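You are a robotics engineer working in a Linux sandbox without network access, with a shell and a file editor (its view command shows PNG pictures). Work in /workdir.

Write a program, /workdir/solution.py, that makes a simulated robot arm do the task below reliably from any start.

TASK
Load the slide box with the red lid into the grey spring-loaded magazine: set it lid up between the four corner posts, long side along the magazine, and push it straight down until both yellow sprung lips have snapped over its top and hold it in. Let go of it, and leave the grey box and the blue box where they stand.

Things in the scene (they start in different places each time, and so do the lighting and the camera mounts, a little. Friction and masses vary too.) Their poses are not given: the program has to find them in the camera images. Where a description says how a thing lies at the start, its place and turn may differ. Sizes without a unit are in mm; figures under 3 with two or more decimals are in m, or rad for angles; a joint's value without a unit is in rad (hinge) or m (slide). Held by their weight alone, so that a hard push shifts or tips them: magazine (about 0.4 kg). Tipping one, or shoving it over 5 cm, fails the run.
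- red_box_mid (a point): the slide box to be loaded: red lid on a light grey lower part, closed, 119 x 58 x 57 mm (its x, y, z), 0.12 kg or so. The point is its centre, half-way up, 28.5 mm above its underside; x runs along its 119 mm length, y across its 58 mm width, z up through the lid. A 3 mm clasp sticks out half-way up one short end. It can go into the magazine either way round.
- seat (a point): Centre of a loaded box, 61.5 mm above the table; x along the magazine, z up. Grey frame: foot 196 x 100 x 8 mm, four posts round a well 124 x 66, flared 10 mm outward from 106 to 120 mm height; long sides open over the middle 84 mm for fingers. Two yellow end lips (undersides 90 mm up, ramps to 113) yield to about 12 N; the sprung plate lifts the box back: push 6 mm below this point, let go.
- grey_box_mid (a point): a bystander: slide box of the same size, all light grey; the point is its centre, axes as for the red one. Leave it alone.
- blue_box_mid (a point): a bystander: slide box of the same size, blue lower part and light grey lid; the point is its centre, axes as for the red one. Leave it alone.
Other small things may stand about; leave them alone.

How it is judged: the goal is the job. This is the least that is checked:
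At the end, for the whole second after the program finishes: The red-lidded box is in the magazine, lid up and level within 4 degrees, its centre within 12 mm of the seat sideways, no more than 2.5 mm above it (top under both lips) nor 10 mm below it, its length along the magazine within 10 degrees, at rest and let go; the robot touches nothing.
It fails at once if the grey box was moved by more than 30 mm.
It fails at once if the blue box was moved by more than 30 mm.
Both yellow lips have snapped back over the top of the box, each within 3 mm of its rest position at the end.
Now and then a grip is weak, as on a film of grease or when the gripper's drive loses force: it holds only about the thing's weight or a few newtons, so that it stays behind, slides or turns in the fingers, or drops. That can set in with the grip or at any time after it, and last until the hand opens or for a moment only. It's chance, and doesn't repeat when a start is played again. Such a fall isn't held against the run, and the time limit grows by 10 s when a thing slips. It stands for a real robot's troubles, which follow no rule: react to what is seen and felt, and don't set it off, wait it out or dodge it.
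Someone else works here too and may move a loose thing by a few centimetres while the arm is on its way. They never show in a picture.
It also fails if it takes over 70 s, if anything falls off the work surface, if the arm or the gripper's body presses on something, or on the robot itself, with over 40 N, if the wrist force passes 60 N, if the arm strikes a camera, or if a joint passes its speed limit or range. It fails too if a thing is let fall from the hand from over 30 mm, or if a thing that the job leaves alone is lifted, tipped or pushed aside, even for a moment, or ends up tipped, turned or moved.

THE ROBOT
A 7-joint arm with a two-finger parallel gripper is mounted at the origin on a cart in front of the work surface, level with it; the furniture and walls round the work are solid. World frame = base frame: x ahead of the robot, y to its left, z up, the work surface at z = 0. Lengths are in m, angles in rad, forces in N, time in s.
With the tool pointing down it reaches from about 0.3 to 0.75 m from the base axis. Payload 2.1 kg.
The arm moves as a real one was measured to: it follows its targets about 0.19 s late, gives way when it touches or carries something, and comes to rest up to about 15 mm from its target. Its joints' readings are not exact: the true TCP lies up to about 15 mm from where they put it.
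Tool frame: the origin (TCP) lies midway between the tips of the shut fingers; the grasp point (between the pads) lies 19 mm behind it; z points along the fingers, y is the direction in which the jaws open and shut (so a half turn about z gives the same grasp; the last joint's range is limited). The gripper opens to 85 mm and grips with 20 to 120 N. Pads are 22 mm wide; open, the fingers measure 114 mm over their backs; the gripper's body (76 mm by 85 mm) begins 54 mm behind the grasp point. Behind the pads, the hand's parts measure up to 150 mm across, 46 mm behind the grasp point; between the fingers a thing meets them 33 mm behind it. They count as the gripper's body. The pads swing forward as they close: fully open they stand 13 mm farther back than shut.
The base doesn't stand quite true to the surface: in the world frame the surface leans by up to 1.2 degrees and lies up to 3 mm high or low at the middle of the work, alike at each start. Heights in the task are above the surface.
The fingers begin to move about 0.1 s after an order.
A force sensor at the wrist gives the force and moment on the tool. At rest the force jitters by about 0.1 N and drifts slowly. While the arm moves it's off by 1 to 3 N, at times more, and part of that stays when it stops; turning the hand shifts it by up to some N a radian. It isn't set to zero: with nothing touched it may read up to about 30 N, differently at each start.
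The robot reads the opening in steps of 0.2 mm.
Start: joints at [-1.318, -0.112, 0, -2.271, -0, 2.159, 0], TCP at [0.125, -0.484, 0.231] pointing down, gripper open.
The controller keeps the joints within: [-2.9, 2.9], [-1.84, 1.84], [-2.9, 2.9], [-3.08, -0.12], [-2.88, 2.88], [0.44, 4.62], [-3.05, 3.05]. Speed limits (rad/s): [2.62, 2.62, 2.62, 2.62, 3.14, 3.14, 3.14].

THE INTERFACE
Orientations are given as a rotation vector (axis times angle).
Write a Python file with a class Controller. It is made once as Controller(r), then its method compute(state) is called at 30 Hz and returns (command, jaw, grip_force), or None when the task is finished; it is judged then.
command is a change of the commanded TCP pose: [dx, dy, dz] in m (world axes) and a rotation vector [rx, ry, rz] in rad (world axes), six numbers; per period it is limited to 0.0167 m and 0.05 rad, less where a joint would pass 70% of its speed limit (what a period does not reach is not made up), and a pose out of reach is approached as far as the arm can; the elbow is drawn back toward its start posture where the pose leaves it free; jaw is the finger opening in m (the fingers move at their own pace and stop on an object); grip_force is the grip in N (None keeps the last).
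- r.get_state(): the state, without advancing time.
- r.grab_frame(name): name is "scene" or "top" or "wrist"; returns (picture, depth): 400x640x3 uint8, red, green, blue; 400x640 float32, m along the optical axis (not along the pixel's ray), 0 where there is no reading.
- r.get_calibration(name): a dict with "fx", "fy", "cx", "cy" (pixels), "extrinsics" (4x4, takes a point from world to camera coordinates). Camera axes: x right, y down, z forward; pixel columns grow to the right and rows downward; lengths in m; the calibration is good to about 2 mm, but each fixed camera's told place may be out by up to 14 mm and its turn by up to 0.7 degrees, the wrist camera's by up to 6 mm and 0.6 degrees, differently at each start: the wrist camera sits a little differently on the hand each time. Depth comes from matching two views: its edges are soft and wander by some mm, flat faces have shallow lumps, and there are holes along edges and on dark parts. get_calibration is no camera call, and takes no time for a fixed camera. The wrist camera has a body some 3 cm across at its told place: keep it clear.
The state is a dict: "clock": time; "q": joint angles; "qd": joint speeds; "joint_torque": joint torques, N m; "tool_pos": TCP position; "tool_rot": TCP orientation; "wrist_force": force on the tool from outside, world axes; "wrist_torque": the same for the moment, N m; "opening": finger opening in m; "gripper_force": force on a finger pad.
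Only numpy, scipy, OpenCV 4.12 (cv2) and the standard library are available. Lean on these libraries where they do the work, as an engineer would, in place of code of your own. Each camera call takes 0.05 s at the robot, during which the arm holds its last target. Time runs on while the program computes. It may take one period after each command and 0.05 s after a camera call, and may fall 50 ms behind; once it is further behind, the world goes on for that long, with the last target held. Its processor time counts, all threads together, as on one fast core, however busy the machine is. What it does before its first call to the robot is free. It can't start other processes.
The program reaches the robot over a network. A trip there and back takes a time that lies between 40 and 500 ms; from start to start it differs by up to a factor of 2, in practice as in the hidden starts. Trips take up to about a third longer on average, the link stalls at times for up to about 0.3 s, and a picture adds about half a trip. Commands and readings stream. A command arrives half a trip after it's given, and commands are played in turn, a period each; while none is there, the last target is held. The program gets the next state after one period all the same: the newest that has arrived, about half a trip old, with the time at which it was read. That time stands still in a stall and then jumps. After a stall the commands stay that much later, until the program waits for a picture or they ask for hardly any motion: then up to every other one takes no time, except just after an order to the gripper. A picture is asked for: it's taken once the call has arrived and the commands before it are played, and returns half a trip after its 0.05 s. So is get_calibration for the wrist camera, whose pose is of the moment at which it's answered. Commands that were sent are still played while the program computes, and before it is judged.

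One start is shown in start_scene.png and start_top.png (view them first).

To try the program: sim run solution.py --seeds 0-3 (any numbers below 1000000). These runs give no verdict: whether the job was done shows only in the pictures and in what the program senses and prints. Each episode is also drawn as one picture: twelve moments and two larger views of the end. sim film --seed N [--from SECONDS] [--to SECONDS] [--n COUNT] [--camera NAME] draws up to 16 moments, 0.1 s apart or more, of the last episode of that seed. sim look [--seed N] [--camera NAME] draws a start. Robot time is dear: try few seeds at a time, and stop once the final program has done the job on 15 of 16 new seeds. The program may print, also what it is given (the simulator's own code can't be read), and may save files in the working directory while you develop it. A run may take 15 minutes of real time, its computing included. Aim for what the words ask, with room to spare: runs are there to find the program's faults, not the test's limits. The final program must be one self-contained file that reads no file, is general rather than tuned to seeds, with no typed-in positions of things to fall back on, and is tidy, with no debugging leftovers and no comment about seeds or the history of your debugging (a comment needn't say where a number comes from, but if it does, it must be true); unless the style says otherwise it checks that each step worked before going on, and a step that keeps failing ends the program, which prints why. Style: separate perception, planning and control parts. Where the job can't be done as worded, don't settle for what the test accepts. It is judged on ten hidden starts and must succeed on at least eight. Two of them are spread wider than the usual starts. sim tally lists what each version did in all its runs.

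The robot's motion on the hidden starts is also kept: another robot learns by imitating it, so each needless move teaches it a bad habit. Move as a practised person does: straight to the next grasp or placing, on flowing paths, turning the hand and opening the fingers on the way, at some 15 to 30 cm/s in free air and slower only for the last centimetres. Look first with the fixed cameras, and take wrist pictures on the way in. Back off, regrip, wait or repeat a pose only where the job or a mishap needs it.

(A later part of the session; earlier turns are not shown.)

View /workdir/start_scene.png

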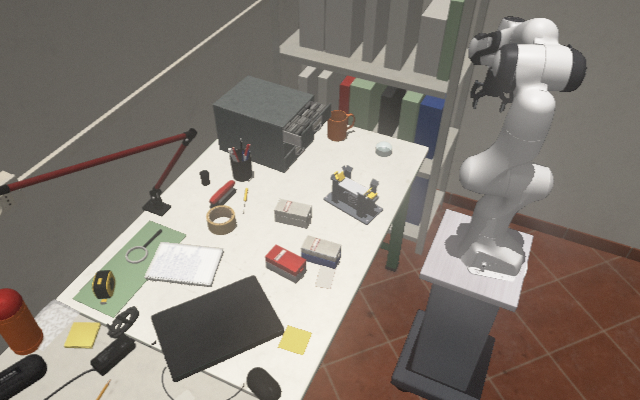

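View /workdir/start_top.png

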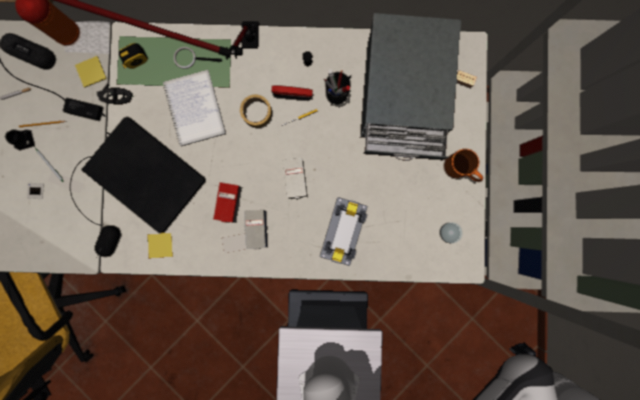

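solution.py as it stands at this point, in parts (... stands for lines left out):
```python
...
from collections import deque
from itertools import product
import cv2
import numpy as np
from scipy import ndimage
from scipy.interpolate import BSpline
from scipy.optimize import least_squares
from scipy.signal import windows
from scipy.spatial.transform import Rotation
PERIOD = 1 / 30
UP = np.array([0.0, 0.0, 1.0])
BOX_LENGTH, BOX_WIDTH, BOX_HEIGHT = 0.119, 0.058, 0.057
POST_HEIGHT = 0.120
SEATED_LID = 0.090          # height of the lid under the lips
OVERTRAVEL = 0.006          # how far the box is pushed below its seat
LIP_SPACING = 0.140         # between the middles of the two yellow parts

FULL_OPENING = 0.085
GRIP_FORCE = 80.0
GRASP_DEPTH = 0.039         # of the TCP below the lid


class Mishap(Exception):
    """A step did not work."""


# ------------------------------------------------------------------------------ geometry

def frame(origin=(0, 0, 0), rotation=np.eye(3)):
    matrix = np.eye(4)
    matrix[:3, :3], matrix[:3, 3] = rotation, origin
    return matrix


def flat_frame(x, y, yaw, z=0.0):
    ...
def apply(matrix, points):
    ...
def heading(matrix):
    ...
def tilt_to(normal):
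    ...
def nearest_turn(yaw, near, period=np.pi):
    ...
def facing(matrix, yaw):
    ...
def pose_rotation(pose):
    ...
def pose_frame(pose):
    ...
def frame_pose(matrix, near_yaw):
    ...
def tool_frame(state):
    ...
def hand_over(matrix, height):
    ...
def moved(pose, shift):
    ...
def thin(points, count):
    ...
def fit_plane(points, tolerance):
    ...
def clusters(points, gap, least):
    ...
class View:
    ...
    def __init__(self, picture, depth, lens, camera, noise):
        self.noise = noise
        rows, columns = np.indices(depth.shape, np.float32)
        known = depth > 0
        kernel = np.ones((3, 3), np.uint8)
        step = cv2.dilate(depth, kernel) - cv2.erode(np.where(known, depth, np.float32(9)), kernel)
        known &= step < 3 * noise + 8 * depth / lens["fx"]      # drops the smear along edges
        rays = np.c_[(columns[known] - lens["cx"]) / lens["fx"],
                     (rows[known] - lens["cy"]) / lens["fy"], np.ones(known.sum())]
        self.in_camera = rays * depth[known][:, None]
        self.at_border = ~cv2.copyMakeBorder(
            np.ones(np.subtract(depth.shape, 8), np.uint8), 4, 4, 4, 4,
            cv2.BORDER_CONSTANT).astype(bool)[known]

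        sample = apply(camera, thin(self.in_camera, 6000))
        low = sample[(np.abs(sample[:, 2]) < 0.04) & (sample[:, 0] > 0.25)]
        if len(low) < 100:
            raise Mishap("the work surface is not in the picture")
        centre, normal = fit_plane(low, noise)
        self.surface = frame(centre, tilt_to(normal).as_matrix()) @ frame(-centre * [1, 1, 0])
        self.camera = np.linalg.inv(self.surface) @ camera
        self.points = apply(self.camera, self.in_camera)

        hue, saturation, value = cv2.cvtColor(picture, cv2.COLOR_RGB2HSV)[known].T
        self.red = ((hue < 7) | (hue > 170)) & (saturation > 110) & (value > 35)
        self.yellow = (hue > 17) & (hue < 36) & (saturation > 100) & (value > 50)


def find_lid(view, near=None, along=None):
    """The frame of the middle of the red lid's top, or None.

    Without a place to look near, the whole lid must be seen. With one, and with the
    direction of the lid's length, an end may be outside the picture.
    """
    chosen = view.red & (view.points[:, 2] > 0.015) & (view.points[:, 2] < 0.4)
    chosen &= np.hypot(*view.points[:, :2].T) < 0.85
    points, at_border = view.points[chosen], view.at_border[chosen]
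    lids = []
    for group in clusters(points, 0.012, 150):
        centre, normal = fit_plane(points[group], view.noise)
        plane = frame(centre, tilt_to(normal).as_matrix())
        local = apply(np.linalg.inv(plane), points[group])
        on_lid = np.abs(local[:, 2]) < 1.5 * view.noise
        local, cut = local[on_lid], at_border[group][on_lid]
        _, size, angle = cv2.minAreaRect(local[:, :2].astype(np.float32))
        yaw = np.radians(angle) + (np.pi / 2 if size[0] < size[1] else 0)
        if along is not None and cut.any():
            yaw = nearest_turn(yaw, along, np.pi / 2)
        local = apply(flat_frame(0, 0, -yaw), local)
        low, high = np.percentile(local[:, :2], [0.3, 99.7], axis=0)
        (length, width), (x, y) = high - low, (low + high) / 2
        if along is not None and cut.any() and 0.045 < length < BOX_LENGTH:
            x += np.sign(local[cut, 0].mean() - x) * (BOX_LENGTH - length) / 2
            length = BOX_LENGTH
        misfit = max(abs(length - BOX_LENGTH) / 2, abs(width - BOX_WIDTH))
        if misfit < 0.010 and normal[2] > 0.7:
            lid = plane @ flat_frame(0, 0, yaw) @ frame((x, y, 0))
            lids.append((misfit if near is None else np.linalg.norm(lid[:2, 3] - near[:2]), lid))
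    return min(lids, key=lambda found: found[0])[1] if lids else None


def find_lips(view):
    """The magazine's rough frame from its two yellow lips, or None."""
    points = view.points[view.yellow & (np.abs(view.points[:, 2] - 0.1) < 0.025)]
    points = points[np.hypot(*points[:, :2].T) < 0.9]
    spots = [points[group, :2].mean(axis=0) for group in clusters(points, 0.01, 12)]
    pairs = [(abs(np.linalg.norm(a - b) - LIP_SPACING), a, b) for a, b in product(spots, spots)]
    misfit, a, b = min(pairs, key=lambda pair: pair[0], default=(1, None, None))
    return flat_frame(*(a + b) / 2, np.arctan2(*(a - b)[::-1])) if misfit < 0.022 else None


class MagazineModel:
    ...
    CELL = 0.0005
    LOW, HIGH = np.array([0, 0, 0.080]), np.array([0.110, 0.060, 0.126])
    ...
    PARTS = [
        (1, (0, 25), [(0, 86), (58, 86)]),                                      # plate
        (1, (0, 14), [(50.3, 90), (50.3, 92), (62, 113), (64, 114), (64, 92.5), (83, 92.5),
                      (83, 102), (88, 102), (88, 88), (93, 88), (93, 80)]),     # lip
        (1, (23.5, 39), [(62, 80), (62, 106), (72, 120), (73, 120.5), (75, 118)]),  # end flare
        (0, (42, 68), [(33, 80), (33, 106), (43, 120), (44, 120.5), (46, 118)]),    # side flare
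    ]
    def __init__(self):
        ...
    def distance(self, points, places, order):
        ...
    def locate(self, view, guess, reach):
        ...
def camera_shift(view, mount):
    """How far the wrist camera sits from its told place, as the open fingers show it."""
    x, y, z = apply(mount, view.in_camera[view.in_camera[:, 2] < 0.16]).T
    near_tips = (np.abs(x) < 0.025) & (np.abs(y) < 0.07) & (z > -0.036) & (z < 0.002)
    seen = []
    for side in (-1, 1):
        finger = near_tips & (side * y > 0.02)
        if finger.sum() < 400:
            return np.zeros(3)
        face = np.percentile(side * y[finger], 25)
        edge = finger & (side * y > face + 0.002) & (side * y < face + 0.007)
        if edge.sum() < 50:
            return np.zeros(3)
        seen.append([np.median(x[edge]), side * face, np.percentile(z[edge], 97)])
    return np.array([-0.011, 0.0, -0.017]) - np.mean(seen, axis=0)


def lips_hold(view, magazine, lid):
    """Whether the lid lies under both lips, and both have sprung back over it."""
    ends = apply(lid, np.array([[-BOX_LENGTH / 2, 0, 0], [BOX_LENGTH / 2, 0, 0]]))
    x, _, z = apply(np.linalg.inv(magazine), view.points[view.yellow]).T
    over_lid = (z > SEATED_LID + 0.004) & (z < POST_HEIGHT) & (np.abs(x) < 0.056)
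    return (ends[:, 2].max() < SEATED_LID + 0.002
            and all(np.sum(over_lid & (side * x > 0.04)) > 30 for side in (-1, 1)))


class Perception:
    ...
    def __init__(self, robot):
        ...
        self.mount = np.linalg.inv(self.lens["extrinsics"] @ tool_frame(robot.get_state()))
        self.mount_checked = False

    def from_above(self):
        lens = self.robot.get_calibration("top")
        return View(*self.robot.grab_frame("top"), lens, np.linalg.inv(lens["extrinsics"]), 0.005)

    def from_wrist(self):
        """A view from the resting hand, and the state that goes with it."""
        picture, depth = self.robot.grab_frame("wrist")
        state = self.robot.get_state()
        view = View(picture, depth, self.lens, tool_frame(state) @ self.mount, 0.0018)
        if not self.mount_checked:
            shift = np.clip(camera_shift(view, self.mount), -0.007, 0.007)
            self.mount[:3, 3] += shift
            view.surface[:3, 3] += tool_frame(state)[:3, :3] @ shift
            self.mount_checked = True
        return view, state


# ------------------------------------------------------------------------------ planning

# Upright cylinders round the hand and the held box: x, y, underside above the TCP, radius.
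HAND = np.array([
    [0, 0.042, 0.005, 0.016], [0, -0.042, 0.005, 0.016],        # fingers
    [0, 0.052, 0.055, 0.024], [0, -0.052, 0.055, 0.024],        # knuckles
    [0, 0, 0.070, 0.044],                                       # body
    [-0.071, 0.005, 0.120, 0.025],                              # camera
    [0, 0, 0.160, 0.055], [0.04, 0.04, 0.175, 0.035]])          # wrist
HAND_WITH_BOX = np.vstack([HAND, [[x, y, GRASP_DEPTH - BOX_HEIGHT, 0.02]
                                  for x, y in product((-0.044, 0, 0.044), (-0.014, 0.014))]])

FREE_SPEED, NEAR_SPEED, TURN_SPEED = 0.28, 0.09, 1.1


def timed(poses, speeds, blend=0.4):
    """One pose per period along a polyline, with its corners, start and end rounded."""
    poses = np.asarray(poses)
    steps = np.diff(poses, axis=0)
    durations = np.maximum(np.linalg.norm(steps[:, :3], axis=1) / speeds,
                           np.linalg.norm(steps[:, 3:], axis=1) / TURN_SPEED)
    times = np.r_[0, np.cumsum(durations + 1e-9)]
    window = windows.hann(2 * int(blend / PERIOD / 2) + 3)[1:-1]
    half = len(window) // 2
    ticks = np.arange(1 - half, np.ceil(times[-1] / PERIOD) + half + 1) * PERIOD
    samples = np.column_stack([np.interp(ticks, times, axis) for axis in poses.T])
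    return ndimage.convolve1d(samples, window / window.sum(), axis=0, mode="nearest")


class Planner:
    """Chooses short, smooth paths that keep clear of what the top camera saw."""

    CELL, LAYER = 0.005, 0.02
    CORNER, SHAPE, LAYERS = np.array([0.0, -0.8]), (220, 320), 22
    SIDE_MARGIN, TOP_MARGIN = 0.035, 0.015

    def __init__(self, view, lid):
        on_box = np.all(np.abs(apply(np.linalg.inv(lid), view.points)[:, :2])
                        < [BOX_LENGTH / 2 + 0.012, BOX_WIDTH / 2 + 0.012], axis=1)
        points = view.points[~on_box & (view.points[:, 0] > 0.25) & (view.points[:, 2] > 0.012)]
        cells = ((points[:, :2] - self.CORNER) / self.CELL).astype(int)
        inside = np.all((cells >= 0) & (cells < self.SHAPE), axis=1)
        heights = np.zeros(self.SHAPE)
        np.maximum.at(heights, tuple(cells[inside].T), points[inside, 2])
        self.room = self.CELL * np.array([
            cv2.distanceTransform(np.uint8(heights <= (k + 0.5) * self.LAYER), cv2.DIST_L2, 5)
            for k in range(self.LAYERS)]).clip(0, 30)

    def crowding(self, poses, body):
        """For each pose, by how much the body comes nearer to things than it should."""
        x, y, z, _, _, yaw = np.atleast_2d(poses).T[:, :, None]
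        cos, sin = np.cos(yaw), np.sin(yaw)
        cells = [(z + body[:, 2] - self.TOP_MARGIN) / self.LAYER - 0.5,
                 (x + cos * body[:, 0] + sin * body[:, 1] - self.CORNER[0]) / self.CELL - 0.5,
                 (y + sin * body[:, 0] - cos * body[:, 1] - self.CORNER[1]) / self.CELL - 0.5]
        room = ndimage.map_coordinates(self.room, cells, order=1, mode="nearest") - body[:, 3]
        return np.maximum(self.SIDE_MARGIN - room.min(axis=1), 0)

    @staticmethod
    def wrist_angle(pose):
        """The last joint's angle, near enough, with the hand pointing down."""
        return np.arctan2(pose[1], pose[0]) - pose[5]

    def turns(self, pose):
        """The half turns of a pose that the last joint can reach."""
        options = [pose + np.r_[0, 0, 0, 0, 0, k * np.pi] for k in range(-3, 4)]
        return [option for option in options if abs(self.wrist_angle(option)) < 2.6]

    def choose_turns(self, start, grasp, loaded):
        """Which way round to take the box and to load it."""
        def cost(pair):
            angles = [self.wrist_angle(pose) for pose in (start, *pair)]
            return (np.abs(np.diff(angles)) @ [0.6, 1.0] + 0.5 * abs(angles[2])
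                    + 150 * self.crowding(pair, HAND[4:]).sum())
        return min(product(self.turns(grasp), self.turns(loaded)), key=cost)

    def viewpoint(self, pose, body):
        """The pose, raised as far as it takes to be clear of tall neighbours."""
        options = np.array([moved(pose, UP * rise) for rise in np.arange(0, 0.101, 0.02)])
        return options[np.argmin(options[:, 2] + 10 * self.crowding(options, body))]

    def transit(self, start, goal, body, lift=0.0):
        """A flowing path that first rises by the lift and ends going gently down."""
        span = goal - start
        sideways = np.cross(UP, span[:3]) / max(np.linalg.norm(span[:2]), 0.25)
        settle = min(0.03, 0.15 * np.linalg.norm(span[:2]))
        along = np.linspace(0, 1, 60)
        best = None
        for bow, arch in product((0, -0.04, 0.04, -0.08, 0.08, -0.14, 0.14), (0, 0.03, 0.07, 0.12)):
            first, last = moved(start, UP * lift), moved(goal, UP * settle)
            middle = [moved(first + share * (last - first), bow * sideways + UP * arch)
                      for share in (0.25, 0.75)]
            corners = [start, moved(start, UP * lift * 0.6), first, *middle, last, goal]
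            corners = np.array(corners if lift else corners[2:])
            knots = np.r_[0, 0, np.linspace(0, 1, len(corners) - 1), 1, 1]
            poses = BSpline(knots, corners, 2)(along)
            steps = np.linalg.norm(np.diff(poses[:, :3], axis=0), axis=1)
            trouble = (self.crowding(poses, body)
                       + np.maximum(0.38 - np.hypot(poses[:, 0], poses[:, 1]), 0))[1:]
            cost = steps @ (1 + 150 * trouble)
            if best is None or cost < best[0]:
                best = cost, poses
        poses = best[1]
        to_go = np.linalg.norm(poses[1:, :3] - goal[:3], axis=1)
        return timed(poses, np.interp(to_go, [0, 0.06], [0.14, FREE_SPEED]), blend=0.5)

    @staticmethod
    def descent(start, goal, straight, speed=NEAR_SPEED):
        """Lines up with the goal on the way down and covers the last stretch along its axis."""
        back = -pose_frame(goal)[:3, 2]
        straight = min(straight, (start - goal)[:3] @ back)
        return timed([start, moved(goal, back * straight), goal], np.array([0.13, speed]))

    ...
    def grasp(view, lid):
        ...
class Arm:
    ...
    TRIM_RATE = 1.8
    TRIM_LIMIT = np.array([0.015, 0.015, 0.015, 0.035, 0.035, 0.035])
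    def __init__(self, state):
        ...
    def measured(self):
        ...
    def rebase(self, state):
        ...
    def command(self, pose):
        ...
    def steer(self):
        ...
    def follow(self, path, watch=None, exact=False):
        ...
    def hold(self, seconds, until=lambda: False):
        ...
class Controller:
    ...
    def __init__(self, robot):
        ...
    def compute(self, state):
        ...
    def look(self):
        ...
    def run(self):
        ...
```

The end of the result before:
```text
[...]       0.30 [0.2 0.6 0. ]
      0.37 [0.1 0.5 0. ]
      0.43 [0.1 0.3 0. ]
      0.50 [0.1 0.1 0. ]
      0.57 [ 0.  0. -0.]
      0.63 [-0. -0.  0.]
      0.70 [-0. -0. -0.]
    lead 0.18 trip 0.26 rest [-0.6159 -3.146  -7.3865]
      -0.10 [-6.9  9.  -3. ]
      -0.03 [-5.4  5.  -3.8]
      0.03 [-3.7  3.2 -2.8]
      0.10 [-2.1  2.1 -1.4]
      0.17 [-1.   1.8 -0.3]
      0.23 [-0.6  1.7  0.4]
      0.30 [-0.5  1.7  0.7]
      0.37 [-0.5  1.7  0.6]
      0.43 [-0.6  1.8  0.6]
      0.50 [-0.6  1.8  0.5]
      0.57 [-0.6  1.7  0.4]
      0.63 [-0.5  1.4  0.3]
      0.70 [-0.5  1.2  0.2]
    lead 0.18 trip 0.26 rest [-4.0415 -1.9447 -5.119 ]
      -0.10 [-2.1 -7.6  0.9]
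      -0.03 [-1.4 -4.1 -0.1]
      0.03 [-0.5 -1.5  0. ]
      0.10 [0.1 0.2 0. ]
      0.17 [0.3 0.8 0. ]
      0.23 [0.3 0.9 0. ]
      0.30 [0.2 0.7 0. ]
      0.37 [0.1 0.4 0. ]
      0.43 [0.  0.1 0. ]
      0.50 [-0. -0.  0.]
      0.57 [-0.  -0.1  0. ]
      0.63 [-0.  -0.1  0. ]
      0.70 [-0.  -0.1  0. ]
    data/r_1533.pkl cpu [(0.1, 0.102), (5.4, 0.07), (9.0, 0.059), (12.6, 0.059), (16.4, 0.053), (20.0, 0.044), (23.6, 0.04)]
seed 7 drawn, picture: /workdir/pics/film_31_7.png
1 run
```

```bash
cd /workdir; cat > edit1.py <<'EOF'
s=open('solution.py').read()
def rep(a,b,n=1):
    global s
    assert s.count(a)>=1,a
    s=s.replace(a,b)
def between(a,b,new):
    global s
    i=s.index(a);j=s.index(b,i) if b else len(s);s=s[:i]+new+s[j:]

rep('''        self.surface = frame(centre, tilt_to(normal).as_matrix()) @ frame(-centre * [1, 1, 0])
        self.camera = np.linalg.inv(self.surface) @ camera
''','''        surface = frame(centre, tilt_to(normal).as_matrix()) @ frame(-centre * [1, 1, 0])
        self.camera = np.linalg.inv(surface) @ camera
''')
rep('''        self.at_border = ~cv2.copyMakeBorder(
            np.ones(np.subtract(depth.shape, 8), np.uint8), 4, 4, 4, 4,
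            cv2.BORDER_CONSTANT).astype(bool)[known]
''','''        self.at_top_edge = rows[known] < 4
''')
between('def find_lid(','def find_lips(','''class WristView(View):
    """A view that also knows where the hand was, as seen and as the joints read it."""

    def __init__(self, picture, depth, lens, tool, mount):
        super().__init__(picture, depth, lens, tool @ mount, noise=0.0018)
        self.tool = tool
        self.hand = self.camera @ np.linalg.inv(mount)

    def pose_for(self, goal, near_yaw):
        """The arm's pose that brings the hand to a frame of this view.

        Joint errors tilt the hand more than they tilt its travel, so the step is not rotated.
        """
        rotation = self.tool[:3, :3] @ self.hand[:3, :3].T @ goal[:3, :3]
        return frame_pose(frame(self.tool[:3, 3] + goal[:3, 3] - self.hand[:3, 3], rotation),
                          near_yaw)


def find_lid(view, least_length=BOX_LENGTH - 0.02):
    """The frame of the middle of the red lid's top, or None.

    The hand may hide all but the given length of the lid, at the bottom of the picture.
    """
    chosen = view.red & (view.points[:, 2] > 0.015) & (view.points[:, 2] < 0.4)
    chosen &= np.hypot(*view.points[:, :2].T) < 0.85
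    points, at_top_edge = view.points[chosen], view.at_top_edge[chosen]
    picture_down = np.arctan2(view.camera[1, 1], view.camera[0, 1])
    lids = []
    for group in clusters(points, 0.012, 150):
        centre, normal = fit_plane(points[group], view.noise)
        plane = frame(centre, tilt_to(normal).as_matrix())
        local = apply(np.linalg.inv(plane), points[group])
        on_lid = np.abs(local[:, 2]) < 1.5 * view.noise
        local, cut_at_top = local[on_lid], at_top_edge[group][on_lid].any()
        _, size, angle = cv2.minAreaRect(local[:, :2].astype(np.float32))
        yaw = np.radians(angle) + (np.pi / 2 if size[0] < size[1] else 0)
        yaw = nearest_turn(yaw, picture_down, np.pi if max(size) > 0.07 else np.pi / 2)
        local = apply(flat_frame(0, 0, -yaw), local)
        low, high = np.percentile(local[:, :2], [0.3, 99.7], axis=0)
        (length, width), (x, y) = high - low, (low + high) / 2
        if length < BOX_LENGTH - 0.005:
            if cut_at_top:
                continue
            x = low[0] + BOX_LENGTH / 2
        misfit = abs(width - BOX_WIDTH)
        if misfit < 0.010 and least_length < length < BOX_LENGTH + 0.015 and normal[2] > 0.6:
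            lids.append((misfit, plane @ flat_frame(x, y, 0) if yaw == 0 else
                         plane @ flat_frame(0, 0, yaw) @ frame((x, y, 0))))
    return min(lids, key=lambda found: found[0])[1] if lids else None


def highest_corner(lid):
    return lid[2, 3] + np.abs(lid[2, :2]) @ [BOX_LENGTH / 2, BOX_WIDTH / 2]


def in_well(lid, magazine):
    """Whether the box stands between the four posts."""
    offset = np.linalg.inv(magazine) @ lid
    return (np.linalg.norm(offset[:2, 3]) < 0.014 and abs(offset[0, 0]) > 0.97
            and offset[2, 2] > 0.97 and offset[2, 3] < POST_HEIGHT + BOX_HEIGHT - 0.006)


'''.replace('''plane @ flat_frame(x, y, 0) if yaw == 0 else
                         plane @''','plane @'))
rep('''    ends = apply(lid, np.array([[-BOX_LENGTH / 2, 0, 0], [BOX_LENGTH / 2, 0, 0]]))
''','')
rep("ends[:, 2].max() < SEATED_LID + 0.002","highest_corner(lid) < SEATED_LID + 0.003")
rep("-0.011, 0.0, -0.017","-0.011, 0.0, -0.018")
between('    def from_wrist(','# ------------------------------------------------------------------------------ planning','''    def from_wrist(self):
        """A view from the resting hand. The first one also corrects the camera's place."""
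        picture, depth = self.robot.grab_frame("wrist")
        view = WristView(picture, depth, self.lens, tool_frame(self.robot.get_state()), self.mount)
        if not self.mount_checked:
            self.mount[:3, 3] += np.clip(camera_shift(view, self.mount), -0.007, 0.007)
            view.hand = view.camera @ np.linalg.inv(self.mount)
            self.mount_checked = True
        return view


''')
rep('''        span = goal - start
''','''        span = goal - start
        lift = np.clip(span[2], 0, lift)
''')
rep("np.interp(to_go, [0, 0.06], [0.14, FREE_SPEED])","np.interp(to_go, [0, 0.06], [0.12, FREE_SPEED])")
between('''    @staticmethod
    def descent''',None,'''    def box_viewpoint(self, lid, yaw, height):
        """From where to look at a box that lies about there."""
        return self.viewpoint(np.r_[lid[:2, 3], lid[2, 3] + height, 0, 0, yaw], HAND)

    def magazine_viewpoint(self, magazine, yaw, rise=0.0, ahead=0.0):
        """From where the camera sees the magazine's near end past the held box."""
        x, y, _ = apply(facing(magazine, yaw), np.array([0.016 + ahead, 0, 0]))
        height = POST_HEIGHT + 0.052 + BOX_HEIGHT - GRASP_DEPTH + rise
        return self.viewpoint(np.r_[x, y, height, 0, 0, nearest_turn(heading(magazine), yaw)],
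                              HAND_WITH_BOX)

    @staticmethod
    def grip(view, lid, preferred):
        """How far behind the lid's middle to grip, and how wide to open, to miss neighbours."""
        x, y, z = apply(np.linalg.inv(lid), view.points[view.in_camera[:, 2] > 0.16][::3]).T
        beside = (np.abs(y) > BOX_WIDTH / 2 + 0.005) & (z > -GRASP_DEPTH - 0.003)
        x, y, z = x[beside], np.abs(y[beside]), z[beside]
        finger = np.interp(z, [0.003, 0.022], [0.015, 0.035])       # thickness at that height
        options = []
        for behind in (preferred, *np.arange(-0.006, 0.0241, 0.006)):
            gaps = np.sort((y - finger)[np.abs(x + behind) < 0.018])
            opening = min(2 * (gaps[8] - 0.005), FULL_OPENING) if len(gaps) > 8 else FULL_OPENING
            options.append((abs(behind - preferred) + 4 * max(0.072 - opening, 0), behind, opening))
        _, behind, opening = min(options)
        return behind, max(opening, BOX_WIDTH + 0.008)

    @staticmethod
    def descent(start, grasp):
        """Lines up with the grasp on the way down and covers the last stretch along its axis."""
        back = -pose_frame(grasp)[:3, 2]
        straight = min(GRASP_DEPTH + 0.035, (start - grasp)[:3] @ back)
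        return timed([start, moved(grasp, back * straight), grasp], np.array([0.13, NEAR_SPEED]))

    @staticmethod
    def insertion(start, seated, end):
        """Lines up above the posts, then goes straight down to the given height."""
        to_rim = POST_HEIGHT + BOX_HEIGHT - (SEATED_LID - OVERTRAVEL)
        stops = [moved(seated, UP * rise) for rise in (to_rim + 0.028, to_rim - 0.012, end)]
        return timed([start, *stops], np.array([0.11, 0.065, PUSH_SPEED]))


# ------------------------------------------------------------------------------- control

class Arm:
    """Streams poses to the arm and trims away the error that its joints' friction leaves."""

    TRIM_RATE = 1.8
    TRIM_LIMIT = np.array([0.012, 0.012, 0.0, 0.035, 0.035, 0.035])
    LAG_TICKS = 12

    def __init__(self, state):
        self.state = state
        self.pose = frame_pose(tool_frame(state), 0.0)      # where the hand should be
        self.sent = self.pose.copy()                        # what the arm has been told
        self.trim = np.zeros(6)
        self.jaw = FULL_OPENING
        self.recent = deque([self.pose] * 40, maxlen=40)
        self.free_force = state["wrist_force"]

    @property
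    def measured(self):
        return frame_pose(tool_frame(self.state), self.pose[5])

    @property
    def holding(self):
        return abs(self.state["opening"] - BOX_WIDTH) < 0.006

    @property
    def resistance(self):
        """The upward force on the hand since it was last free."""
        return (self.state["wrist_force"] - self.free_force)[2]

    def tare(self):
        self.free_force = self.state["wrist_force"]

    def command(self, pose):
        self.pose = pose
        self.recent.append(pose)
        step = pose + self.trim - self.sent
        step /= max(1, np.linalg.norm(step[:3]) / 0.014, np.linalg.norm(step[3:]) / 0.045)
        turn = pose_rotation(self.sent + step) * pose_rotation(self.sent).inv()
        self.sent = self.sent + step
        return np.r_[step[:3], turn.as_rotvec()]

    def steer(self):
        """Trim the error across the path, which does not depend on the link's delay."""
        errors = np.array(self.recent)[:-self.LAG_TICKS] - self.measured
        error = errors[np.argmin(np.linalg.norm(errors[:, :3], axis=1))]
        self.trim = np.clip(self.trim + self.TRIM_RATE * PERIOD * error,
                            -self.TRIM_LIMIT, self.TRIM_LIMIT)

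    def follow(self, path, stop=lambda: False, exact=False):
        """Play the path; returns False, after braking, if the stop condition came true."""
        for tick, pose in enumerate(path):
            if stop():
                speed = self.recent[-1] - self.recent[-2]
                for share in (0.8, 0.6, 0.4, 0.2):
                    yield self.command(self.pose + share * speed)
                return False
            if not exact:
                self.trim *= 0.95
            elif tick > self.LAG_TICKS + 6:
                self.steer()
            yield self.command(pose)
        return True

    def hold(self, seconds, until=lambda: False):
        """Stay put; returns whether the condition came true in that time."""
        for _ in range(round(seconds / PERIOD)):
            if until():
                return True
            yield self.command(self.pose)
        return False

    def close(self):
        self.jaw = 0.0
        gripped = yield from self.hold(1.5, lambda: self.state["gripper_force"] > GRIP_FORCE / 3)
        return gripped and self.holding

    def release(self, opening=FULL_OPENING):
        """Take the load off the arm while the fingers open, so that it does not spring down."""
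        relaxed = self.pose.copy()
        relaxed[2] = max(relaxed[2], self.measured[2] + 0.002)
        path = timed([self.pose, relaxed], 0.15, blend=0.15)
        yield from self.follow(path[:3])
        self.jaw = opening
        yield from self.follow(path[3:])
        if not (yield from self.hold(3.0, lambda: self.state["opening"] > BOX_WIDTH + 0.006)):
            raise GiveUp("the fingers do not open")


class Controller:
    """Runs the job as a coroutine that yields one command per period."""

    ATTEMPTS = 5
    CLOSE_LOOK, WIDE_LOOK = 0.068, 0.16     # heights of the TCP above the lid
    GIVE = 0.021                            # how far the arm yields to the magazine's springs

    def __init__(self, robot):
        self.eyes = Perception(robot)
        self.robot = robot
        self.arm = Arm(robot.get_state())
        self.planner = None
        self.magazine = None        # best guess at the magazine's frame
        self.box = None             # best guess at the lid's frame
        self.viewpoint = None       # from where the box is to be looked at next
        self.job = self.run()

    def compute(self, state):
        self.arm.state = state
        command = next(self.job, None)
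        return None if command is None else (command, self.arm.jaw, GRIP_FORCE)

    def run(self):
        try:
            self.survey()
            for attempt in range(self.ATTEMPTS + 1):
                view, lid = yield from self.sight_box()
                if attempt == 0:
                    self.allow_for_camera_error(lid)
                self.box = lid
                seen = attempt > 0 and self.sight_magazine(view) and in_well(lid, self.magazine)
                if seen and lips_hold(view, self.magazine, lid):
                    print("Done: the box is seated and both lips are over its lid.")
                    print('final', (np.linalg.inv(self.magazine) @ lid)[:3].round(4))
                    return
                if attempt == self.ATTEMPTS:
                    raise GiveUp(f"the box is not seated after {attempt} attempts")
                try:
                    yield from self.pick_and_load(view, lid, already_in_well=seen)
                except Mishap as reason:
                    print(f"Trying again: {reason}.", self.arm.state['clock'])
        except GiveUp as reason:
            print(f"Stopped: {reason}.")

    # Looking

    def look(self):
        yield from self.arm.hold(0.23)
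        view = self.eyes.from_wrist()
        self.arm.state = self.robot.get_state()
        return view

    def survey(self):
        view = self.eyes.from_above()
        self.box, self.magazine = find_lid(view), find_lips(view)
        if self.box is None or self.magazine is None:
            raise GiveUp("the top camera does not show both the red box and the magazine")
        self.planner = Planner(view, self.box)
        yaw, _ = self.planner.choose_turns(self.arm.pose, self.box, self.magazine)
        self.viewpoint = self.planner.box_viewpoint(self.box, yaw, self.CLOSE_LOOK)

    def allow_for_camera_error(self, lid):
        """The top camera errs much alike at the magazine, but the box may also have moved."""
        error = lid[:2, 3] - self.box[:2, 3]
        print('box top->wrist', error, 'mount', self.eyes.mount[:3, 3])
        self.magazine[:2, 3] += np.clip(0.6 * error, -0.015, 0.015)

    def sight_box(self):
        """Go and look at the box, from farther off if it is not where it was expected."""
        arm, planner = self.arm, self.planner
        for search in range(4):
            yield from arm.follow(planner.transit(arm.pose, self.viewpoint, HAND, lift=0.12))
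            view = yield from self.look()
            lid = find_lid(view)
            if lid is not None:
                return view, lid
            red = find_red(view)
            if red is None:
                red = find_red(self.eyes.from_above())
            if red is not None:
                self.box = flat_frame(*red, 0, BOX_HEIGHT)
            self.viewpoint = planner.box_viewpoint(self.box, arm.pose[5],
                                                   self.WIDE_LOOK + 0.03 * search)
        raise GiveUp("the red box cannot be seen standing lid up")

    def sight_magazine(self, view):
        magazine = self.eyes.model.locate(view, self.magazine, reach=0.06)
        if magazine is not None:
            print('mag moved', magazine[:2, 3] - self.magazine[:2, 3], self.eyes.model.report)
            self.magazine = magazine
        return magazine is not None

    # Handling

    def pick_and_load(self, view, lid, already_in_well):
        grasp, load_yaw = yield from self.pick(view, lid, already_in_well)
        if not already_in_well:
            yield from self.carry_and_insert(grasp, load_yaw)
        yield from self.press_home()
        yield from self.let_go()

    def pick(self, view, lid, already_in_well):
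        arm, planner = self.arm, self.planner
        yaw, load_yaw = planner.choose_turns(arm.pose, lid, self.magazine, turn_cost=3.0)
        self.viewpoint = planner.box_viewpoint(lid, yaw, self.CLOSE_LOOK)
        if abs(yaw - arm.pose[5]) > 0.6 or np.linalg.norm(lid[:2, 3] - view.hand[:2, 3]) > 0.08:
            raise Mishap("the box needs a closer look")
        # A grip a little behind the middle lets the camera see down past the box's end.
        preferred = np.clip(self.eyes.mount[0, 3] + BOX_LENGTH / 2 + 0.014, 0, 0.008)
        lid = facing(lid, yaw)
        behind, opening = (0, FULL_OPENING) if already_in_well else planner.grip(view, lid, preferred)
        grasp = view.pose_for(hand_over(lid @ frame((-behind, 0, 0)), -GRASP_DEPTH), yaw)
        arm.jaw = opening
        arm.tare()
        if not (yield from arm.follow(planner.descent(arm.pose, grasp),
                                      lambda: arm.resistance > 8, exact=True)):
            raise Mishap("the fingers met something on the way down")
        if not (yield from arm.close()):
            yield from arm.release(opening)
            raise Mishap("the fingers did not get a firm grip")
        print('grasp err', arm.measured - grasp, behind, opening, 'trim', arm.trim)
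        return grasp, load_yaw

    def check_grip(self):
        """If the box has left the fingers, prepare to look for it where it fell."""
        arm = self.arm
        if not arm.holding:
            arm.jaw = FULL_OPENING
            here = arm.measured
            self.box = flat_frame(*here[:2], here[5], BOX_HEIGHT)
            self.viewpoint = self.planner.box_viewpoint(self.box, here[5], self.WIDE_LOOK)
            raise Mishap("the box slipped out of the fingers")

    def carry(self, goal, lift=0.0):
        arm = self.arm
        yield from arm.follow(self.planner.transit(arm.pose, goal, HAND_WITH_BOX, lift),
                              lambda: not arm.holding)
        self.check_grip()

    def look_at_held_box(self):
        view = yield from self.look()
        self.check_grip()
        lid = find_lid(view, least_length=0.04)
        return view, None if lid is None else facing(lid, self.arm.pose[5])

    def carry_and_insert(self, grasp, yaw):
        arm, planner = self.arm, self.planner
        for rise, ahead in ((0, 0), (0.04, 0.035), (0.04, -0.035), (0.09, 0)):
            yield from self.carry(planner.magazine_viewpoint(self.magazine, yaw, rise, ahead), 0.085)
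            view, lid = yield from self.look_at_held_box()
            if lid is None:
                break
            if not self.sight_magazine(view):
                continue
            print('in hand', (np.linalg.inv(view.hand) @ lid)[:3].round(4))
            seated = self.seated_pose(view, lid, facing(self.magazine, yaw))
            self.goal = seated
            firm = sits_well(view, lid)
            end = -self.GIVE if firm else 0.062
            arm.tare()
            def blocked():
                on_top = arm.measured[2] - seated[2] > 0.080
                return arm.resistance > (12 if on_top else 28) or not arm.holding
            arrived = yield from arm.follow(planner.insertion(arm.pose, seated, end), blocked, exact=True)
            self.check_grip()
            if not arrived and arm.measured[2] - seated[2] > 0.070:
                continue
            if not firm:
                yield from arm.hold(0.5)
                yield from self.let_go()
                raise Mishap("the box had shifted in the fingers and now rests on the plate")
            return
        yield from self.put_back(grasp)
        raise Mishap("the box could not be lined up with the magazine")

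    def seated_pose(self, view, lid, magazine):
        """The arm's pose with the held box pushed home."""
        home = magazine @ frame(UP * (SEATED_LID - OVERTRAVEL))
        return view.pose_for(home @ np.linalg.inv(lid) @ view.hand, self.arm.pose[5])

    def press_home(self):
        """Check that the lid is below the lips, and push on while it is not."""
        arm = self.arm
        for push in range(3):
            view, lid = yield from self.look_at_held_box()
            if lid is not None: print('bottom', lid[2, 3], highest_corner(lid), arm.resistance)
            if lid is None or highest_corner(lid) < SEATED_LID - 0.001:
                return
            seated = self.seated_pose(view, lid, flat_frame(*lid[:2, 3], heading(lid)))
            seated[2] = max(min(seated[2] - self.GIVE, arm.pose[2] - 0.006), arm.pose[2] - 0.11)
            if arm.resistance > 24:
                return
            yield from arm.follow(timed([arm.pose, seated], PUSH_SPEED),
                                  lambda: arm.resistance > 24 or not arm.holding, exact=True)

    def let_go(self):
        arm = self.arm
        yield from arm.release()
        self.viewpoint = np.r_[arm.pose[:2], max(arm.pose[2] + 0.09, 0.17), 0, 0, arm.pose[5]]

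    def put_back(self, grasp):
        arm, planner = self.arm, self.planner
        self.viewpoint = planner.box_viewpoint(self.box, grasp[5], self.CLOSE_LOOK)
        yield from self.carry(moved(grasp, UP * 0.11))
        arm.tare()
        yield from arm.follow(timed([arm.pose, grasp], 0.06), lambda: arm.resistance > 6, exact=True)
        yield from arm.hold(0.4)
        yield from arm.release(BOX_WIDTH + 0.014)
''')
between('    def choose_turns','    def viewpoint','''    def choose_turns(self, start, lid, magazine, turn_cost=0.6):
        """The hand's yaws for taking the box and for loading it."""
        def cost(pair):
            angles = [self.wrist_angle(pose) for pose in (start, *pair)]
            return (np.abs(np.diff(angles)) @ [turn_cost, 1.0] + 0.5 * abs(angles[2])
                    + 150 * self.crowding(pair, HAND[4:]).sum())
        grasp = frame_pose(hand_over(lid, -GRASP_DEPTH), 0)
        loaded = frame_pose(hand_over(magazine, SEATED_LID - GRASP_DEPTH), 0)
        grasp, loaded = min(product(self.turns(grasp), self.turns(loaded)), key=cost)
        return grasp[5], loaded[5]

''')
rep('FREE_SPEED, NEAR_SPEED, TURN_SPEED = 0.28, 0.09, 1.1','FREE_SPEED, NEAR_SPEED, PUSH_SPEED, TURN_SPEED = 0.28, 0.09, 0.06, 1.1')
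rep('''class Mishap(Exception):
    """A step did not work."""
''','''class Mishap(Exception):
    """A step did not work; the hand is empty and the job can be tried again."""


class GiveUp(Exception):
    """The job cannot be finished."""
''')
rep('raise Mishap("the work surface','raise GiveUp("the work surface')
rep('''def highest_corner''','''def find_red(view):
    """Where the largest red thing of the box's height lies, in whatever attitude, or None."""
    points = view.points[view.red & (np.abs(view.points[:, 2] - 0.1) < 0.085)]
    points = points[np.hypot(*points[:, :2].T) < 0.82]
    groups = clusters(points, 0.012, 60)
    return points[max(groups, key=len), :2].mean(axis=0) if groups else None


def sits_well(view, lid):
    """Whether the held box is central, deep and straight enough to be pushed home."""
    offset = np.linalg.inv(view.hand) @ lid
    return abs(offset[0, 3]) < 0.016 and offset[2, 3] < -0.018 and offset[2, 2] < -0.985


def highest_corner''')
open('solution.py','w').write(s)
EOF
python3 edit1.py; cat solution.py wrap.py > dev.py; sim run dev.py --seeds 4-11
```

```text
seed 4: ran (19.47 s, 0.22 s of it while the program computed)
  peaks (forces smoothed over 0.04 s; joint_speed as a share of its limit): {'wrist_N': 11.15, 'joint_speed': 0.22}
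  printed:
    box top->wrist [ 0.0247 -0.0066] mount [-0.0689  0.0051 -0.1452]
    grasp err [ 0.005   0.0026  0.001  -0.0035 -0.0064  0.0102] 0.004563531685069374 0.085 trim [ 0.0103  0.0068  0.      0.0043 -0.0149  0.0214]
    mag moved [ 0.0044 -0.0137] (0.9577954319761668, np.int64(415), [np.int64(417), np.int64(358)])
    in hand [[ 0.9998  0.0205  0.0025 -0.0028]
     [ 0.0205 -0.9997  0.0143  0.0001]
     [ 0.0028 -0.0143 -0.9999 -0.0391]]
    bottom 0.08277974662646677 0.08300495739688953 12.247168925016044
    mag moved [-0.0007  0.0015] (0.8694267515923567, np.int64(330), [np.int64(349), np.int64(318)])
    Done: the box is seated and both lips are over its lid.
    final [[-0.9999  0.0162 -0.0005 -0.0032]
     [-0.0162 -0.9999 -0.0009 -0.0005]
     [-0.0005 -0.0009  1.      0.0895]]
    data/r_1574.pkl cpu [(0.2, 0.117), (4.8, 0.077), (10.6, 0.152), (14.8, 0.069), (17.3, 0.127)]
seed 5: ran (18.43 s, 0.17 s of it while the program computed)
  peaks (forces smoothed over 0.04 s; joint_speed as a share of its limit): {'wrist_N': 11.37, 'joint_speed': 0.31}
  printed:
    box top->wrist [ 0.0172 -0.0069] mount [-0.0659  0.0066 -0.1429]
    grasp err [ 0.0034  0.0017 -0.0006  0.0047  0.002   0.0045] 0.00757108186738273 0.085 trim [ 0.0109  0.0067  0.      0.0194 -0.0113  0.0136]
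    mag moved [ 0.     -0.0073] (0.9721502590673575, np.int64(314), [np.int64(342), np.int64(330)])
    in hand [[ 0.9998  0.0192  0.0068  0.0027]
     [ 0.0192 -0.9998  0.0029  0.0002]
     [ 0.0068 -0.0028 -1.     -0.039 ]]
    bottom 0.08301247339156993 0.0832616484471591 12.362717246344424
    mag moved [-0.0016  0.001 ] (0.8938906752411575, np.int64(328), [np.int64(350), np.int64(326)])
    Done: the box is seated and both lips are over its lid.
    final [[-0.9997  0.025  -0.0002 -0.0025]
     [-0.025  -0.9997  0.0008 -0.0001]
     [-0.0002  0.0008  1.      0.0893]]
    data/r_1573.pkl cpu [(0.2, 0.079), (4.6, 0.073), (10.0, 0.142), (13.9, 0.045), (16.3, 0.162)]
seed 6: ran (17.13 s, 0.19 s of it while the program computed)
  peaks (forces smoothed over 0.04 s; joint_speed as a share of its limit): {'wrist_N': 14.54, 'joint_speed': 0.22}
  printed:
    box top->wrist [0.0201 0.003 ] mount [-0.0704  0.007  -0.1373]
    grasp err [ 0.0041  0.0008  0.0006 -0.0026 -0.0034  0.0016] 0.0030930994778954907 0.085 trim [ 0.0108  0.0034  0.     -0.0046 -0.0199 -0.0044]
    mag moved [-0.0042 -0.0097] (0.9637850467289719, np.int64(344), [np.int64(367), np.int64(380)])
    in hand [[ 1.      0.0077  0.0061 -0.0024]
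     [ 0.0077 -1.      0.0055  0.0001]
     [ 0.0061 -0.0054 -1.     -0.0392]]
    bottom 0.08341972470668477 0.08371286594272993 11.866341212564535
    mag moved [-0.0016  0.0011] (0.8755583918315252, np.int64(333), [np.int64(360), np.int64(320)])
    Done: the box is seated and both lips are over its lid.
    final [[-0.9999  0.0162 -0.0008 -0.0028]
     [-0.0162 -0.9999 -0.0012  0.0003]
     [-0.0009 -0.0012  1.      0.0898]]
    data/r_1575.pkl cpu [(0.1, 0.101), (4.3, 0.063), (9.3, 0.119), (13.0, 0.064), (15.2, 0.118)]
seed 7: ran (16.91 s, 0.24 s of it while the program computed)
  peaks (forces smoothed over 0.04 s; joint_speed as a share of its limit): {'wrist_N': 15.33, 'joint_speed': 0.22}
  printed:
    box top->wrist [ 0.0117 -0.0017] mount [-0.0702  0.0033 -0.1403]
    grasp err [ 0.0009  0.0004  0.0004 -0.002   0.0004  0.0048] 0.003337929372725189 0.085 trim [ 0.0074  0.0016  0.     -0.009  -0.0161  0.    ]
    mag moved [-0.0034 -0.0095] (0.9733333333333334, np.int64(291), [np.int64(319), np.int64(326)])
    in hand [[ 1.     -0.0056 -0.0038  0.0008]
     [-0.0056 -1.      0.0049 -0.0001]
     [-0.0038 -0.0049 -1.     -0.0377]]
    bottom 0.08290079434830484 0.08307032143519058 12.636896548954649
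    mag moved [-0.0019  0.0012] (0.8698224852071006, np.int64(315), [np.int64(338), np.int64(317)])
    Done: the box is seated and both lips are over its lid.
    final [[-0.9999 -0.0158 -0.0004 -0.0021]
     [ 0.0158 -0.9999 -0.0013  0.0002]
     [-0.0004 -0.0013  1.      0.0894]]
    data/r_1576.pkl cpu [(0.1, 0.102), (4.0, 0.072), (8.8, 0.228), (12.5, 0.063), (14.9, 0.127)]
seed 8: ran (17.87 s, 0.42 s of it while the program computed)
  peaks (forces smoothed over 0.04 s; joint_speed as a share of its limit): {'wrist_N': 13.66, 'joint_speed': 0.22}; upsets: ['red_box was moved 16 mm at 4.1 s']
  printed:
    box top->wrist [0.0219 0.0178] mount [-0.0716  0.0029 -0.1401]
    grasp err [ 0.004   0.0003 -0.0001 -0.0024 -0.0045  0.0093] 0.0018574966171284752 0.085 trim [ 0.0112  0.0028  0.     -0.0089 -0.0255  0.0067]
    mag moved [-0.005  -0.0113] (0.9673495518565941, np.int64(249), [np.int64(283), np.int64(288)])
    in hand [[ 0.9998  0.0017 -0.0202  0.002 ]
     [ 0.0018 -1.      0.0055 -0.0001]
     [-0.0202 -0.0055 -0.9998 -0.0388]]
    bottom 0.0837808867798517 0.08689547696445042 13.692870100122658
    mag moved [-0.0024  0.0001] (0.8746898263027295, np.int64(322), [np.int64(356), np.int64(333)])
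    Done: the box is seated and both lips are over its lid.
    final [[-1.      0.0006 -0.0006 -0.0035]
     [-0.0006 -1.      0.0025  0.0027]
     [-0.0006  0.0025  1.      0.0893]]
    data/r_1605.pkl cpu [(0.1, 0.126), (4.6, 0.073), (9.7, 0.198), (13.6, 0.068), (15.8, 0.236)]
seed 9: ran (17.8 s, 0.24 s of it while the program computed)
  peaks (forces smoothed over 0.04 s; joint_speed as a share of its limit): {'wrist_N': 11.91, 'joint_speed': 0.21}; upsets: ['red_box was moved 22 mm at 4.2 s']
  printed:
    box top->wrist [-0.0235 -0.0133] mount [-0.0704  0.0074 -0.1402]
    grasp err [-0.0017 -0.0018 -0.0006 -0.0002 -0.004   0.0061] 0.0031453320572500266 0.085 trim [ 0.0015  0.0034  0.      0.0118 -0.0105  0.0153]
    mag moved [ 0.0079 -0.0079] (0.9764397905759162, np.int64(303), [np.int64(304), np.int64(357)])
    in hand [[ 1.     -0.0048 -0.0043  0.0042]
     [-0.0048 -0.9999  0.0098 -0.0003]
     [-0.0044 -0.0097 -0.9999 -0.0408]]
    bottom 0.08244375546744138 0.08276774718900795 12.420961718901442
    mag moved [-0.0018  0.0003] (0.8653465346534653, np.int64(300), [np.int64(339), np.int64(305)])
    Done: the box is seated and both lips are over its lid.
    final [[-1.     -0.0081 -0.0004 -0.004 ]
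     [ 0.0081 -1.     -0.0003  0.0025]
     [-0.0004 -0.0003  1.      0.0896]]
    data/r_1608.pkl cpu [(0.1, 0.119), (4.8, 0.083), (10.2, 0.253), (13.9, 0.077), (16.0, 0.122)]
seed 10: ran (18.12 s, 0.26 s of it while the program computed)
  peaks (forces smoothed over 0.04 s; joint_speed as a share of its limit): {'wrist_N': 11.88, 'joint_speed': 0.29}
  printed:
    box top->wrist [ 0.0144 -0.019 ] mount [-0.0737  0.0014 -0.1447]
    grasp err [ 0.0032  0.0032 -0.0013  0.007   0.001   0.0036] 0.0 0.085 trim [ 0.0105  0.0092  0.      0.0242 -0.0128  0.0126]
    mag moved [-0.0025 -0.0087] (0.9729899497487438, np.int64(310), [np.int64(338), np.int64(336)])
    in hand [[ 0.9999  0.0108  0.0024 -0.0007]
     [ 0.0108 -0.9999 -0.0059  0.    ]
     [ 0.0023  0.0059 -1.     -0.0399]]
    bottom 0.08262559329836563 0.08280918955132992 12.71489186441561
    mag moved [-0.0002  0.0004] (0.883183568677792, np.int64(317), [np.int64(347), np.int64(332)])
    Done: the box is seated and both lips are over its lid.
    final [[-0.9998  0.0188 -0.0002 -0.0026]
     [-0.0188 -0.9998  0.0003 -0.0006]
     [-0.0002  0.0003  1.      0.0896]]
    data/r_1611.pkl cpu [(0.1, 0.13), (4.7, 0.067), (10.2, 0.255), (14.0, 0.073), (16.2, 0.14)]
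seed 11: ran (17.21 s, 0.29 s of it while the program computed)
  peaks (forces smoothed over 0.04 s; joint_speed as a share of its limit): {'wrist_N': 12.53, 'joint_speed': 0.39}
  printed:
    box top->wrist [ 0.0339 -0.0137] mount [-0.0749  0.0066 -0.143 ]
    grasp err [ 0.0036  0.0005 -0.0002 -0.0048 -0.0046  0.0053] 0.0 0.085 trim [ 0.0116  0.0025  0.     -0.0035 -0.0235 -0.0016]
    mag moved [ 0.0091 -0.0006] (0.9748394004282656, np.int64(403), [np.int64(444), np.int64(333)])
    in hand [[ 0.9998  0.0116  0.0131 -0.0007]
     [ 0.0116 -0.9999  0.0004  0.0001]
     [ 0.0131 -0.0003 -0.9999 -0.0396]]
    bottom 0.08287740869969978 0.08312209532541262 11.816773832066811
    mag moved [-0.0014  0.0014] (0.8804347826086957, np.int64(317), [np.int64(345), np.int64(329)])
    Done: the box is seated and both lips are over its lid.
    final [[-0.9997  0.0228 -0.0003 -0.0031]
     [-0.0228 -0.9997  0.0009 -0.0024]
     [-0.0003  0.0009  1.      0.0895]]
    data/r_1629.pkl cpu [(0.1, 0.111), (4.2, 0.079), (9.2, 0.199), (12.9, 0.067), (15.2, 0.291)]
seed 4 drawn, picture: /workdir/pics/film_39_4.png
seed 5 drawn, picture: /workdir/pics/film_39_5.png
seed 6 drawn, picture: /workdir/pics/film_39_6.png
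seed 7 drawn, picture: /workdir/pics/film_39_7.png
seed 8 drawn, picture: /workdir/pics/film_39_8.png
seed 9 drawn, picture: /workdir/pics/film_39_9.png
seed 10 drawn, picture: /workdir/pics/film_39_10.png
seed 11 drawn, picture: /workdir/pics/film_39_11.png
8 run
```

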